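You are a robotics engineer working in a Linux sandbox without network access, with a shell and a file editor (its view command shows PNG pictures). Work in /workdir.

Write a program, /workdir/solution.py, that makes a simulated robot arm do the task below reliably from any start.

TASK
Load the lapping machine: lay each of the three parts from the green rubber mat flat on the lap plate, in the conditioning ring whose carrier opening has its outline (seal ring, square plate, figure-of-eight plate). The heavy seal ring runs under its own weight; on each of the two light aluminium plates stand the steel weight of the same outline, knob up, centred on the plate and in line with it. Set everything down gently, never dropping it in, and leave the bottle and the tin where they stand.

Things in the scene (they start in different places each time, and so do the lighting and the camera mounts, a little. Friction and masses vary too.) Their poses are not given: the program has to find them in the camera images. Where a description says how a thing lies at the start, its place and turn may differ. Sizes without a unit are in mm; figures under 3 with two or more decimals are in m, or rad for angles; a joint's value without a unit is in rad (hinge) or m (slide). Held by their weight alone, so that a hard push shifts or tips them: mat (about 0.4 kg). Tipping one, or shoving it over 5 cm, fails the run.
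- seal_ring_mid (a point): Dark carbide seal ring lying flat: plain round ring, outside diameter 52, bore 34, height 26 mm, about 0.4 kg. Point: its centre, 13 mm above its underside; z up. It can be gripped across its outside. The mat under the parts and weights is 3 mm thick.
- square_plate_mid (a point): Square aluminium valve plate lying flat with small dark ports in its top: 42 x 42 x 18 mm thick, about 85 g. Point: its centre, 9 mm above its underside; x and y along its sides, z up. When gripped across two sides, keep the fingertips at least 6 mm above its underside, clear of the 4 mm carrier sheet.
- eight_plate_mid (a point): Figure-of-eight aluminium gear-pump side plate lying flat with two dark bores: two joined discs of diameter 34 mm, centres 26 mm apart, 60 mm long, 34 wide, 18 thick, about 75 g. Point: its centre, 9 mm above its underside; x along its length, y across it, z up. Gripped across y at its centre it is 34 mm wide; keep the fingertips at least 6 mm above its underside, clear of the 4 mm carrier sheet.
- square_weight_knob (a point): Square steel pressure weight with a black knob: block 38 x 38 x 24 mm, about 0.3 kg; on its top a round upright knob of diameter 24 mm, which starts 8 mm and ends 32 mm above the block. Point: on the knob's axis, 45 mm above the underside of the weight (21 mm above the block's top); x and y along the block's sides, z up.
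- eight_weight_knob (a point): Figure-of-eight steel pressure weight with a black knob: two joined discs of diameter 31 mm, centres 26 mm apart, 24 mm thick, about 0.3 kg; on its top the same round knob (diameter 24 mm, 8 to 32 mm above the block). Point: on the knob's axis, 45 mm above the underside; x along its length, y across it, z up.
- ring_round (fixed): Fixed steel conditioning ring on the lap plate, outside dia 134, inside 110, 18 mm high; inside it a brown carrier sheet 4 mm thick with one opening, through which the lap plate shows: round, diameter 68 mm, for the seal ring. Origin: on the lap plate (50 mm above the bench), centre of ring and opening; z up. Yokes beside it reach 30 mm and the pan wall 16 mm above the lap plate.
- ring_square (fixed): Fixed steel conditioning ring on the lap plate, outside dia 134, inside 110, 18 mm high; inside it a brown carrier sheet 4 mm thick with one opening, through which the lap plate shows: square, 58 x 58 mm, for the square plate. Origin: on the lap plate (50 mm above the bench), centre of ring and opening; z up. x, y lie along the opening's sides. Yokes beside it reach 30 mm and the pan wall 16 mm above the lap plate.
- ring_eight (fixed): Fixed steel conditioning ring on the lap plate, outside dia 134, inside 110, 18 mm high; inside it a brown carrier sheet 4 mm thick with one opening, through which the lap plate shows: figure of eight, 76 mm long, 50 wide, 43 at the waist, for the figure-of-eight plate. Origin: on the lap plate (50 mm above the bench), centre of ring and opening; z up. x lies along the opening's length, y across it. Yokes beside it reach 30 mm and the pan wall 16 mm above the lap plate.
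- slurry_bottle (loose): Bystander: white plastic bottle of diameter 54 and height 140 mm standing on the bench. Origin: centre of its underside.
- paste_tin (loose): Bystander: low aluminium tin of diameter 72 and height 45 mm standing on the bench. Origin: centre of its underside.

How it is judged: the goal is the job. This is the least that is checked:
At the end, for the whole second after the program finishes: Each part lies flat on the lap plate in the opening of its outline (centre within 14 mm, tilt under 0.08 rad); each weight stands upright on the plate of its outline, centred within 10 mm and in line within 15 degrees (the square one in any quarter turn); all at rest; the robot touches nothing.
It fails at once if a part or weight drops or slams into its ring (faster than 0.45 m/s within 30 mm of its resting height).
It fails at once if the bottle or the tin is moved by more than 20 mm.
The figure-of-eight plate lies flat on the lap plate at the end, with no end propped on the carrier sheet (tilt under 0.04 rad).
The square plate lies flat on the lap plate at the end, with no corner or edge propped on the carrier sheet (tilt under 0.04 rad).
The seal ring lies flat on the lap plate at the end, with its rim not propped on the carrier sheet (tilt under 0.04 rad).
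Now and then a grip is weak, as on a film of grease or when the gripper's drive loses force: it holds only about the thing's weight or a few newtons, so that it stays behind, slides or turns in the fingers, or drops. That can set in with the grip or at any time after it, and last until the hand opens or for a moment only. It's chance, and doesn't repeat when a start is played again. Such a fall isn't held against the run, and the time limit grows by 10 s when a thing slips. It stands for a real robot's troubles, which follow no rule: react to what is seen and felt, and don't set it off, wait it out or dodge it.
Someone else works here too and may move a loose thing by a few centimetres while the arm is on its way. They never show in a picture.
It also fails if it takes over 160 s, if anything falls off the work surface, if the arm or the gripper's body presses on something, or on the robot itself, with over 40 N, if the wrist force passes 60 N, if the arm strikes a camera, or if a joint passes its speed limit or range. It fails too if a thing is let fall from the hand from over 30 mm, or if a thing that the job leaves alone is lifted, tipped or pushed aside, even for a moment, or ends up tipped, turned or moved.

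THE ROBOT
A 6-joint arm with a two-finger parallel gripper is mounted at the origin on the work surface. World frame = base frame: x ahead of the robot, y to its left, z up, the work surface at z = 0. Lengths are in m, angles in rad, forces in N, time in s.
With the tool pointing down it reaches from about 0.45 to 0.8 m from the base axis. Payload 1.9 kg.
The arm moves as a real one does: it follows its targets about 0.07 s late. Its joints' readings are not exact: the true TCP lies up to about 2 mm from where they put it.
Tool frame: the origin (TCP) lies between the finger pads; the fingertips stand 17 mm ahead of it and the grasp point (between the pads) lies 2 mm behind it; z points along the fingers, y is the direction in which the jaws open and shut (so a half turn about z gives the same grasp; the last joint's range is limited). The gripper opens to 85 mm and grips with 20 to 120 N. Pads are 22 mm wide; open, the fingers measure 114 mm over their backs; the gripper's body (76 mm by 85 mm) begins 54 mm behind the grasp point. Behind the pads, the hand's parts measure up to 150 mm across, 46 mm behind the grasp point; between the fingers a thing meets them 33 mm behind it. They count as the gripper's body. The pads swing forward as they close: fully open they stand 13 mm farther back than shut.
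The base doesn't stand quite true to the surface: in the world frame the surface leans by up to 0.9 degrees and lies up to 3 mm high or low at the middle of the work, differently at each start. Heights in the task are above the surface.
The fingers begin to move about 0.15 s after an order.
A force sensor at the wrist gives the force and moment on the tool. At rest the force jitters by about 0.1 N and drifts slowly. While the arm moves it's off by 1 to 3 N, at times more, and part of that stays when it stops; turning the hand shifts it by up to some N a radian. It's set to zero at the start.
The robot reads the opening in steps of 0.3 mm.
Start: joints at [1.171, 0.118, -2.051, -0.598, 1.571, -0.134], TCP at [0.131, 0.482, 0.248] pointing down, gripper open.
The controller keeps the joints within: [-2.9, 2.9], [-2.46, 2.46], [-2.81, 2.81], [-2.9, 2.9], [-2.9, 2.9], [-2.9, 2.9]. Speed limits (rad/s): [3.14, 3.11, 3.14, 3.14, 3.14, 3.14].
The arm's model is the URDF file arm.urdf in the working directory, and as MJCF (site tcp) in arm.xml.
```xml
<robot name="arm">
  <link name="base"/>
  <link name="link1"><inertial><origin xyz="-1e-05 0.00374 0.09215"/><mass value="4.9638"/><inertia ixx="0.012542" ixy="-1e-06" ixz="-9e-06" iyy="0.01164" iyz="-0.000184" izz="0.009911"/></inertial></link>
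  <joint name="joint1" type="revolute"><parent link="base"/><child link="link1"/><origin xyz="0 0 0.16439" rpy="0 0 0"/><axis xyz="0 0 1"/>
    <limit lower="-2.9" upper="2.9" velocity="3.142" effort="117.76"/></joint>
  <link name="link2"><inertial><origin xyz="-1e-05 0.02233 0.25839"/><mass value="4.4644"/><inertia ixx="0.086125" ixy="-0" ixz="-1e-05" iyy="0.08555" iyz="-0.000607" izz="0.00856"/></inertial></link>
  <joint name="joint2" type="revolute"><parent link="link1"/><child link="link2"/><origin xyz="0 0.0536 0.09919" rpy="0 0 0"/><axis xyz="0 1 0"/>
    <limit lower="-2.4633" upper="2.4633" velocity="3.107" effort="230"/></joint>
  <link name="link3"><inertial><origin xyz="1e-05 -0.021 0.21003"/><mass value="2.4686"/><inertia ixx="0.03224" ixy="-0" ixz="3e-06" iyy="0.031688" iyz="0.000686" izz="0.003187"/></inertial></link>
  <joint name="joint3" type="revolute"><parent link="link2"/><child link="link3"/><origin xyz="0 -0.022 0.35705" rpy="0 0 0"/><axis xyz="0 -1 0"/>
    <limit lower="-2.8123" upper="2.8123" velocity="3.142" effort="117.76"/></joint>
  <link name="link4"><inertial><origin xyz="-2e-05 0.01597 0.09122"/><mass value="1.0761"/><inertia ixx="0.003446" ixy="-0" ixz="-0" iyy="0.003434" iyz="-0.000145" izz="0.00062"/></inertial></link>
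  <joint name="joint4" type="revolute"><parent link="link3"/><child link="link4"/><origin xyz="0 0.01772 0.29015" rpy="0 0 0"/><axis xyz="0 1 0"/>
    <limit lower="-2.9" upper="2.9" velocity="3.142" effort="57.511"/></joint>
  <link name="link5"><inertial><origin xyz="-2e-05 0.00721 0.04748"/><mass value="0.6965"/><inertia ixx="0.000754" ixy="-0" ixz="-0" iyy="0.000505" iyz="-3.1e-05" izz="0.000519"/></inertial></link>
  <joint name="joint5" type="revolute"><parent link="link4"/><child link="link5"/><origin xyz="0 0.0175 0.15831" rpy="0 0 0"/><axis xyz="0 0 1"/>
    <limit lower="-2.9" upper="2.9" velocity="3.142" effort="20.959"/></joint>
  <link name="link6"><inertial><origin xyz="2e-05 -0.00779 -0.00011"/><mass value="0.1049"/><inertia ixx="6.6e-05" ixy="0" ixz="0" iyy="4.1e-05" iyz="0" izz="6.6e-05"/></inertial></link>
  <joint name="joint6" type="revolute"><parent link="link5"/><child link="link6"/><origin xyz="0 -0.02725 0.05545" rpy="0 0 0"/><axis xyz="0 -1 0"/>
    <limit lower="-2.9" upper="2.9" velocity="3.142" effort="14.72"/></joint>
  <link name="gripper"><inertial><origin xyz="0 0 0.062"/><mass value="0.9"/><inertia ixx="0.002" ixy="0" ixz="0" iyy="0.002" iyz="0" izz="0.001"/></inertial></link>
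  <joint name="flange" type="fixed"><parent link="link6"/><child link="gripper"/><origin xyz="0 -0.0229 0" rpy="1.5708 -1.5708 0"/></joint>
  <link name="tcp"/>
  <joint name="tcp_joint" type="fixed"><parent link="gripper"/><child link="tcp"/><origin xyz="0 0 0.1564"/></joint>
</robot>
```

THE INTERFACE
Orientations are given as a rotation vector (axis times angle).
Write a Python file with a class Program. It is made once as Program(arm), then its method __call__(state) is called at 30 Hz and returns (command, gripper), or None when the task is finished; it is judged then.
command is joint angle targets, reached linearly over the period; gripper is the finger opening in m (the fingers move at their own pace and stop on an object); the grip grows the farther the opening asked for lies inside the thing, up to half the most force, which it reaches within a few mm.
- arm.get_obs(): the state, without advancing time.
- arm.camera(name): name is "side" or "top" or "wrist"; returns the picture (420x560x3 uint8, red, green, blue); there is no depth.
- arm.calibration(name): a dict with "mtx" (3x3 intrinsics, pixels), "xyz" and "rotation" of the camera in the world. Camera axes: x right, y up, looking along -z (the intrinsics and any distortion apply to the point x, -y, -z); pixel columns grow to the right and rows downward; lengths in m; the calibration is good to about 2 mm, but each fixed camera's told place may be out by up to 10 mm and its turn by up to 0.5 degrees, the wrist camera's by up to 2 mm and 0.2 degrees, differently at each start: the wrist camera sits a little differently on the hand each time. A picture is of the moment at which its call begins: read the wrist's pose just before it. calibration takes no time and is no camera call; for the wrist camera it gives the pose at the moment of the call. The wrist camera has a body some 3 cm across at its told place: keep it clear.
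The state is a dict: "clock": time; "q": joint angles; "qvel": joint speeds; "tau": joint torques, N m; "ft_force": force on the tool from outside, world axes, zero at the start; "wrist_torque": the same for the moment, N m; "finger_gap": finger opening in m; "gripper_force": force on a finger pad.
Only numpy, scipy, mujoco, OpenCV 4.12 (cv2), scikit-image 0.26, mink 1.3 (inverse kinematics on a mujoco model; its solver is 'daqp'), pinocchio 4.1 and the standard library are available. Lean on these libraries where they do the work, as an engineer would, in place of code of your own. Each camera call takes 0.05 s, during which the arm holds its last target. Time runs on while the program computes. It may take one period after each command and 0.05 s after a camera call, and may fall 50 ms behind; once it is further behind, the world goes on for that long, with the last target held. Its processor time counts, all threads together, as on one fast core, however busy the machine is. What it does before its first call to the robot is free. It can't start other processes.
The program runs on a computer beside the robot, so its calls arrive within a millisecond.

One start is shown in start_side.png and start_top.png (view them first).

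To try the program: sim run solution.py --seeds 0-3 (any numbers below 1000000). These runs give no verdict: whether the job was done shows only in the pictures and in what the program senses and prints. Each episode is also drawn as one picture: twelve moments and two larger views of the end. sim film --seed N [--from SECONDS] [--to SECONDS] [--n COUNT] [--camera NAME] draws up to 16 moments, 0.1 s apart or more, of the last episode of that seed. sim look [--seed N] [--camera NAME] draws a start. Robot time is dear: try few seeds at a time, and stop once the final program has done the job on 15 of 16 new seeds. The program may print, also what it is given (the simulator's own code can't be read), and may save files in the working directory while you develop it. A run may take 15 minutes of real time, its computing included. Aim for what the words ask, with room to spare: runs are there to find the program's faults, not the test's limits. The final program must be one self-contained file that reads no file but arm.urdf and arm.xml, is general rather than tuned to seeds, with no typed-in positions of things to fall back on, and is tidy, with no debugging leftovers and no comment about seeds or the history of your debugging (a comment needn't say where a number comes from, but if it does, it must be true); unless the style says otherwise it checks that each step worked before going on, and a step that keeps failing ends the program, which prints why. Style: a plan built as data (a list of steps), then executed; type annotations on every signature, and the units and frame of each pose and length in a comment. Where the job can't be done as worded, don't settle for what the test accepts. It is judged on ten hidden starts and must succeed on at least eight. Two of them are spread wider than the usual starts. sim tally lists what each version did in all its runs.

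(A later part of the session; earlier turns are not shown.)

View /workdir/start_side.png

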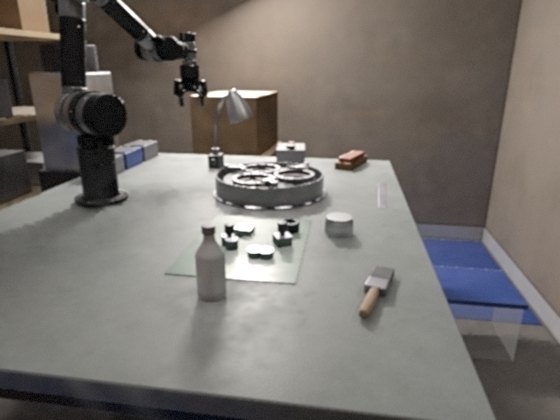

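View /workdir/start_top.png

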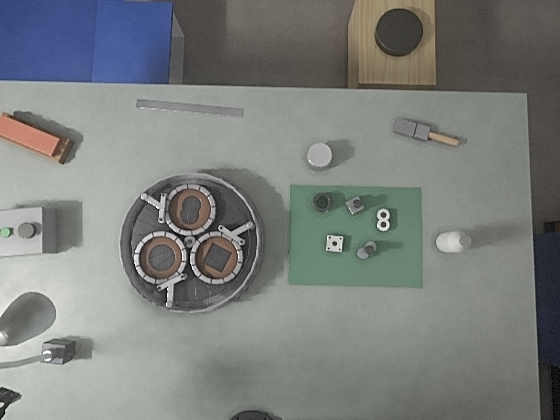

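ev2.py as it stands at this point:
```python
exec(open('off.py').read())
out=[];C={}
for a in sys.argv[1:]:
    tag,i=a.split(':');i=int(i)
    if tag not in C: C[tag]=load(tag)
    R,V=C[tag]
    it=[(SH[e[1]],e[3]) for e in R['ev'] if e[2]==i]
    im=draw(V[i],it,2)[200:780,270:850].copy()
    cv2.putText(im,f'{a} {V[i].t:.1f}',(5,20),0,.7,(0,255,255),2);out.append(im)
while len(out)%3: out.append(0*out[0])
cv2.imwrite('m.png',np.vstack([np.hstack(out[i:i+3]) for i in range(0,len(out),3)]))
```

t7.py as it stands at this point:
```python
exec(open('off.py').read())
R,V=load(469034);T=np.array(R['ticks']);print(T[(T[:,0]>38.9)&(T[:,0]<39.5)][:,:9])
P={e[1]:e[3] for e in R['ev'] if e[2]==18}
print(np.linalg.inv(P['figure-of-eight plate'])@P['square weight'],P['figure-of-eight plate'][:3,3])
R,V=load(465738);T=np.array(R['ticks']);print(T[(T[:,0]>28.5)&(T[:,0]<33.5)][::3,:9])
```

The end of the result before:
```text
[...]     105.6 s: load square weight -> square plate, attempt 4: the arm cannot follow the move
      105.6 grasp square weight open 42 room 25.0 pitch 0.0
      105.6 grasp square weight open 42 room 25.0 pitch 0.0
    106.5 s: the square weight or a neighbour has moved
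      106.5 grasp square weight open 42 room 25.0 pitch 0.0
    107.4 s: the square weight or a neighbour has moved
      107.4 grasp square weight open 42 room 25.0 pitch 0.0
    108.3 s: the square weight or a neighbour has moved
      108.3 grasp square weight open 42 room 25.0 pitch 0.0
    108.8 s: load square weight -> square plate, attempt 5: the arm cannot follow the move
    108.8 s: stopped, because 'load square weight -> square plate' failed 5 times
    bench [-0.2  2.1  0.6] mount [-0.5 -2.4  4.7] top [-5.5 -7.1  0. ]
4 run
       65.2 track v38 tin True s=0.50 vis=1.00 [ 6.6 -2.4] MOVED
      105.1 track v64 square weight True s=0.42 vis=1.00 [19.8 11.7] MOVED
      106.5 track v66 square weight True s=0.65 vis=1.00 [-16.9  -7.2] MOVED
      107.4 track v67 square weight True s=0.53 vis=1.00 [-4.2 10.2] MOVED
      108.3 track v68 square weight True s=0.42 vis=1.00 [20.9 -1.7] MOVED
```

```bash
cd /workdir; python3 ev2.py 508116:27 508116:31 456146:11 456146:12 456146:43 464079:35 464079:13 503404:11 503404:42 503404:51 503404:60 503404:66
```

View /workdir/m.png

```bash
cd /workdir; grep drawn o3.txt; awk '/^seed 13/,0' o3.txt | head -40; cat > t7.py <<'E'
exec(open('off.py').read())
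R,V=load(464079);T=np.array(R['ticks']);print(T[(T[:,0]>23.9)&(T[:,0]<24.8)][:,:9])
R,V=load(456146);T=np.array(R['ticks']);print(T[(T[:,0]>23.2)&(T[:,0]<25.1)][::2,:9])
R,V=load(503404);T=np.array(R['ticks']);print(T[(T[:,0]>17.9)&(T[:,0]<19.3)][::2,:9])
E
python3 t7.py
```

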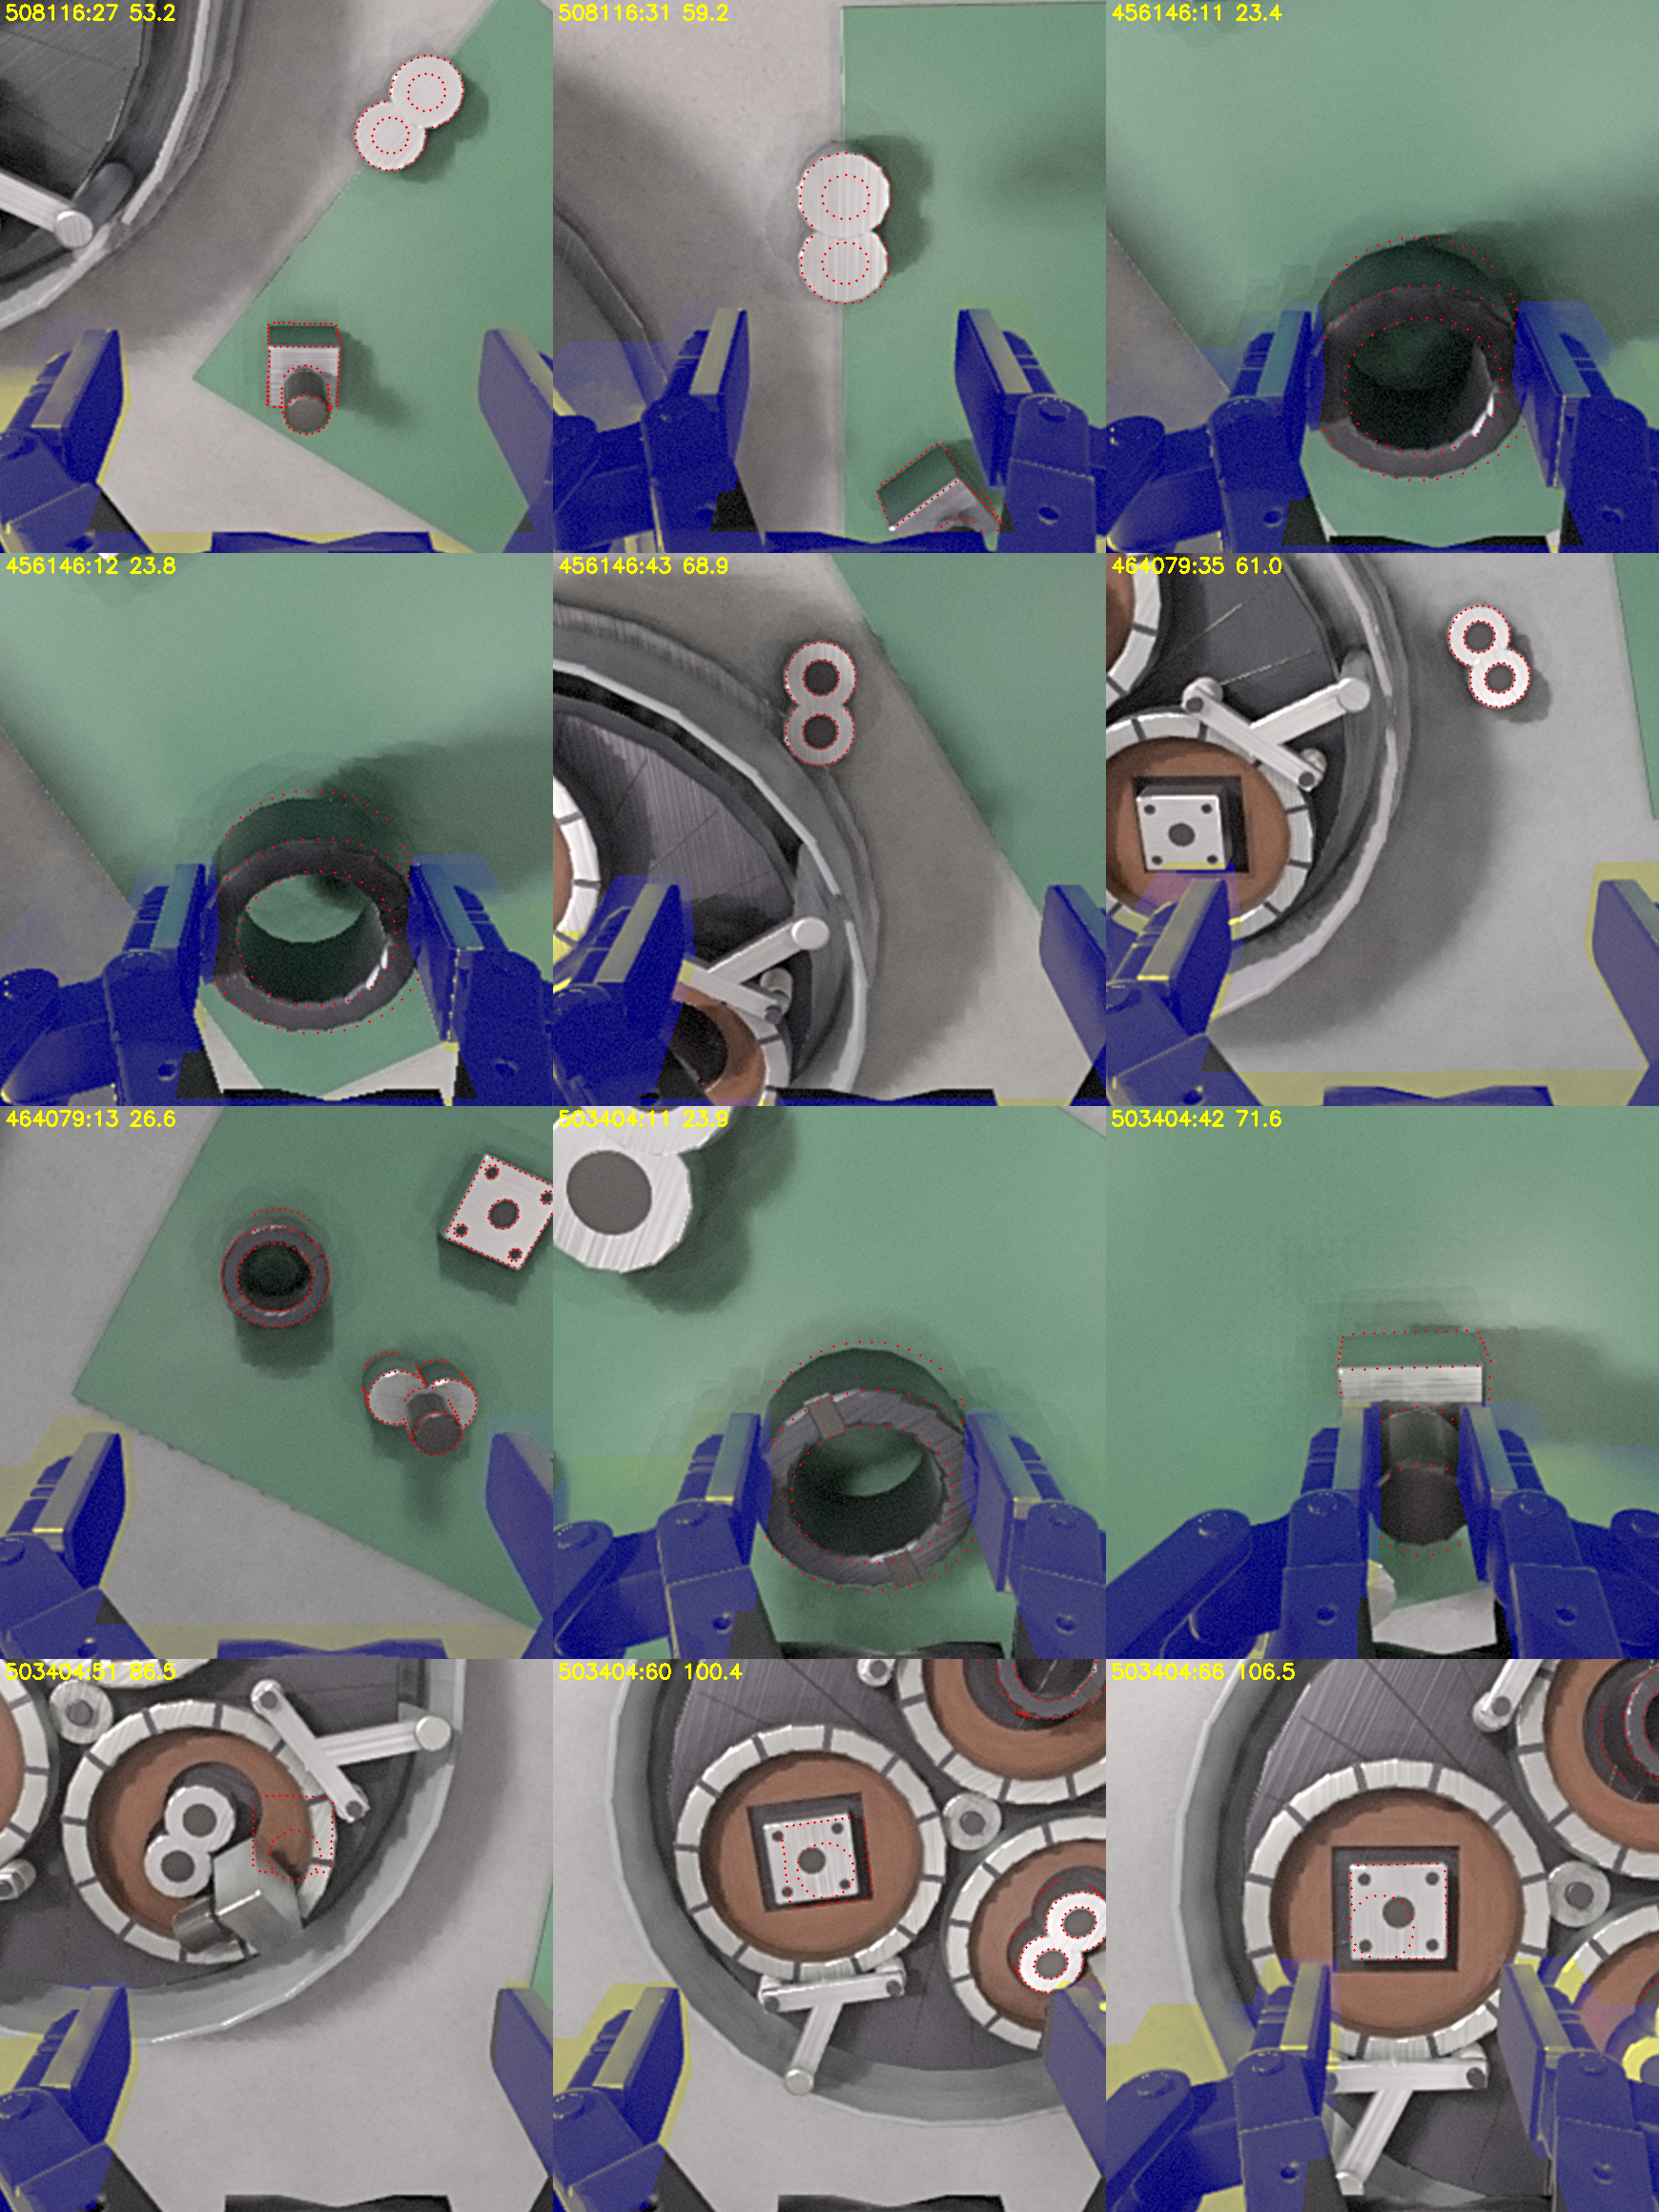

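```text
seed 10 drawn, picture: /workdir/pics/film_20_10.png
seed 11 drawn, picture: /workdir/pics/film_20_11.png
seed 12 drawn, picture: /workdir/pics/film_20_12.png
seed 13 drawn, picture: /workdir/pics/film_20_13.png
seed 13: ran (110.14 s, 10.29 s of it while the program computed)
  peaks (forces smoothed over 0.04 s; joint_speed as a share of its limit): {'wrist_N': 13.58, 'joint_speed': 0.76}
  printed:
    tag 503404
      note pan 0.62
      note round ring 0.63
      note square ring 0.62
      note eight ring 0.61
      note square plate 0.64
      note figure-of-eight plate 0.71
      note seal ring 0.47
      note square weight 0.60
      note figure-of-eight weight 0.58
      note bottle 0.68
      note tin 0.54
       16.1 track v7 square plate True s=0.67 vis=1.00 [ 2.3 -0.9] 
       16.1 track v7 figure-of-eight plate True s=0.75 vis=0.84 [ 1.4 -1. ] 
       16.1 track v7 seal ring True s=0.50 vis=0.89 [ 1.5 -1.7] 
       19.0 touch True sunk 12.7 of 15 [-2.2  3.   5.9]
       19.7 track v8 bottle True s=0.50 vis=1.00 [ 0.3 -0.2] 
       19.7 track v8 tin True s=0.50 vis=1.00 [ 1.3 -0.6] 
       19.7 grasp seal ring open 70 room 25.0 pitch 0.0
       19.7 grasp seal ring open 70 room 25.0 pitch 0.0
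       21.0 track v9 seal ring True s=0.54 vis=1.00 [-1.2  1.8] 
       21.0 track v9 square plate True s=0.67 vis=1.00 [-2.1  1.5] 
       21.0 track v9 figure-of-eight plate True s=0.81 vis=1.00 [-2.   1.4] 
       21.0 track v9 square weight True s=0.48 vis=1.00 [-0.2  1.3] 
       22.2 track v10 seal ring True s=0.46 vis=1.00 [0.2 0.3] 
       22.2 track v10 square plate True s=0.52 vis=0.78 [ 0.5 -0.5] 
       22.2 track v10 figure-of-eight plate True s=0.67 vis=1.00 [-0.3 -0.1] 
       23.9 grip v11 seal ring s=0.31 [0. 0. 0.] -0.0
       24.3 held v12 seal ring True -0.0 s=0.32
       26.1 touch True sunk 14.5 of 16 [-0.6  0.6  0.2]
     27.2 s: load seal ring -> round ring, attempt 1: the seal ring did not come up as it was gripped
       30.2 recognise [13, 14, 15] seal ring True 0.57 [ 580.2 -265.6    0.4]
       30.2 track v13 square plate True s=0.79 vis=1.00 [-0.7  0.5] 
       30.2 track v13 figure-of-eight plate True s=0.88 vis=1.00 [0.7 0.2] 
       30.2 track v13 square weight True s=0.61 vis=1.00 [ 0.  -0.3] 
       30.2 track v13 figure-of-eight weight True s=0.73 vis=0.54 [-0.   1.2] 
     30.2 s: found the seal ring, tilted by 5 degrees
[[23.925  -0.1371  0.9903 -3.2404  0.0496 62.8043  0.5269 -0.1522  0.0418]
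 [23.9583 -0.3513  0.0682 -2.7336  0.0496 62.8102  0.5269 -0.1522  0.0418]
 [23.9917 -0.0406 -0.0804 -2.3426  0.0496 62.8192  0.5269 -0.1522  0.0418]
 [24.025  -0.0041  0.0496 -2.7988  0.0496 62.8209  0.5269 -0.1522  0.0418]
 [24.0583 -0.1252  0.2515 -4.7212  0.0496 62.8194  0.5269 -0.1522  0.0419]
 [24.2083 -0.2508 -0.1554 -4.4333  0.0493 51.3609  0.5269 -0.1522  0.043 ]
 [24.2417 -0.0932  0.1449 -3.0433  0.0493 43.5386  0.5269 -0.1522  0.0455]
 [24.275   0.2914 -0.2168 -2.3318  0.0493 31.8621  0.5269 -0.1522  0.0497]
 [24.3083  0.5198 -0.4798 -1.6137  0.0493 17.4027  0.5269 -0.1522  0.0556]
 [24.3417  5.1274 -9.0433 -1.4466  0.048   9.0631  0.5269 -0.1522  0.0631]
 [24.375  -0.5495  0.4452 -2.1272  0.0431  0.      0.5269 -0.1522  0.07  ]
 [24.4083 -0.7354  0.9537 -1.7626  0.0421  0.      0.5269 -0.1522  0.0755]
 [24.4417 -0.1497  0.5068 -0.4093  0.0421  0.      0.5269 -0.1522  0.0793]
 [24.475  -0.4998  0.8958  0.6632  0.0421  0.      0.5269 -0.1522  0.0812]
 [24.5083  0.4878  0.3979  1.2343  0.0421  0.      0.5269 -0.1522  0.0812]
 [24.5417 -0.5084  0.8328  2.0881  0.0421  0.      0.5269 -0.1522  0.0812]
 [24.575  -0.2202  0.2642  2.4823  0.0421  0.      0.5269 -0.1522  0.0812]
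 [24.6083  0.0023  0.0444  1.8748  0.0421  0.      0.5269 -0.1522  0.0812]
 [24.6417 -0.2045  0.2287  0.3436  0.0421  0.      0.5269 -0.1522  0.0812]
 [24.675  -0.0605  0.1787  0.2076  0.0421  0.      0.5269 -0.1522  0.0812]
 [24.7083 -0.1821  0.1533  0.593   0.0434  0.      0.5269 -0.1522  0.0812]
 [24.7417 -0.2021  0.3981  0.7104  0.048   0.      0.5269 -0.1522  0.0812]
 [24.775  -0.2112  0.4547  0.3331  0.0528  0.      0.5269 -0.1522  0.0812]]
[[23.2167 -3.5107 -4.6092  3.7697  0.0544  2.2615  0.4836 -0.1385  0.0218]
 [23.2833  0.9076  0.6883  0.3705  0.0504 62.1955  0.4836 -0.1385  0.0218]
 [23.35   -0.2254  0.9088  1.5704  0.0504 62.1943  0.4836 -0.1385  0.0218]
 [23.4667 -0.1701  0.7517  1.4589  0.0504 62.1914  0.4836 -0.1385  0.0231]
 [23.5333  0.3296  0.4782 -2.3515  0.0504 62.4362  0.4836 -0.1385  0.0284]
 [23.6    -0.402   0.6784 -5.3034  0.0504 62.7953  0.4836 -0.1385  0.0344]
 [23.6667 -0.7379  0.5648 -3.9644  0.0504 62.8048  0.4836 -0.1385  0.0368]
 [23.7333 -0.2052  1.051  -2.8935  0.0504 62.8614  0.4836 -0.1385  0.0368]
 [23.8    -0.1842  0.44   -2.2697  0.0504 62.8674  0.4836 -0.1385  0.0368]
 [23.9167 -0.4175  0.3387 -3.7488  0.0504 62.8432  0.4836 -0.1385  0.0368]
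 [23.9833 -0.2743  0.33   -3.4586  0.0504 62.842   0.4836 -0.1385  0.0368]
 [24.05   -0.1206  0.3612 -3.6923  0.0504 62.8384  0.4836 -0.1385  0.0368]
 [24.1167 -0.0959  0.5589 -3.4339  0.0504 62.8357  0.4836 -0.1385  0.0362]
 [24.1833 -0.3064  0.4244 -2.8092  0.0512 37.684   0.4836 -0.1385  0.0355]
 [24.25   -1.2257  0.259  -7.9921  0.0496 66.2127  0.4836 -0.1385  0.0348]
 [24.3167 -0.507   0.5456 -3.5298  0.0496 62.5881  0.4836 -0.1385  0.0342]
 [24.3833 -0.3337  0.6283 -3.734   0.0496 62.5896  0.4836 -0.1385  0.0335]
 [24.45   -0.3015  0.6438 -3.2196  0.0496 62.5912  0.4836 -0.1385  0.0328]
 [24.5167 -0.4536  0.6256 -3.2915  0.0496 62.5885  0.4836 -0.1385  0.0322]
 [24.5833 -0.3338  0.4042 -3.4968  0.0496 62.5871  0.4836 -0.1385  0.0315]
 [24.65   -0.5921  0.2939 -3.4115  0.0496 62.5861  0.4836 -0.1385  0.0308]
 [24.7167 -0.6145  0.1311 -3.5058  0.0496 62.5855  0.4836 -0.1385  0.0302]
 [24.7833 -0.2811  0.3977 -3.2404  0.0496 62.5858  0.4836 -0.1385  0.0295]
 [24.85   -0.6227  0.0743 -3.6098  0.0496 62.5862  0.4836 -0.1385  0.0288]
 [24.9167 -1.3484  0.5309  2.5004  0.0496 63.1402  0.4836 -0.1385  0.0282]
 [24.9833 -1.4863  0.8878  4.8426  0.0496 63.359   0.4829 -0.1383  0.0286]
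 [25.05   -1.3322  0.8864  3.7714  0.0496 63.2955  0.4829 -0.1383  0.0286]]
[[17.925   0.2891  0.3142 -0.0803  0.0059  0.      0.6164 -0.3729  0.0286]
 [17.9917  0.5276  0.4626 -0.0832  0.0059  0.      0.6164 -0.3729  0.0279]
 [18.0583  0.6723  0.3355  0.2925  0.0059  0.      0.6164 -0.3729  0.0273]
 [18.125   0.6427  0.3931  0.1284  0.0059  0.      0.6164 -0.3729  0.0266]
 [18.1917  0.792   0.1949 -0.0301  0.0059  0.      0.6164 -0.3729  0.0259]
 [18.2583  0.7245  0.2796 -0.2386  0.0059  0.      0.6164 -0.3729  0.0253]
 [18.325   0.5174  0.5823 -0.1229  0.0059  0.      0.6164 -0.3729  0.0246]
 [18.3917  0.5355  0.6817  0.0128  0.0059  0.      0.6164 -0.3729  0.0239]
 [18.4583  0.7246  0.6707 -0.1764  0.0059  0.      0.6164 -0.3729  0.0233]
 [18.525   0.7142  0.3578 -0.2362  0.0059  0.      0.6164 -0.3729  0.0226]
 [18.5917  0.3946  0.4596 -0.1012  0.0059  0.      0.6164 -0.3729  0.0219]
 [18.6583  0.8401  0.3177 -0.0851  0.0059  0.      0.6164 -0.3729  0.0213]
 [18.725   0.74    0.2859 -0.0619  0.0059  0.      0.6164 -0.3729  0.0206]
 [18.7917  0.6975  0.2632  0.2447  0.0059  0.      0.6164 -0.3729  0.0199]
 [18.8583  0.6951  0.2809  0.1061  0.0059  0.      0.6164 -0.3729  0.0193]
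 [18.925  -2.4118  3.2175  7.5375  0.0059  4.0319  0.6166 -0.373   0.0198]
 [18.9917 -2.0955  2.892   4.2333  0.0059  2.0684  0.6166 -0.373   0.0206]
 [19.0583 -2.1051  3.0295  4.4015  0.0059  2.1881  0.6166 -0.373   0.0247]
 [19.125   0.6778  0.5485 -0.5021  0.0059  0.      0.6166 -0.373   0.0337]
 [19.1917  0.5211  0.9265 -1.2285  0.0059  0.      0.6165 -0.373   0.0469]
 [19.2583  0.7568  0.2822 -0.3145  0.0059  0.      0.6165 -0.373   0.0628]]
```

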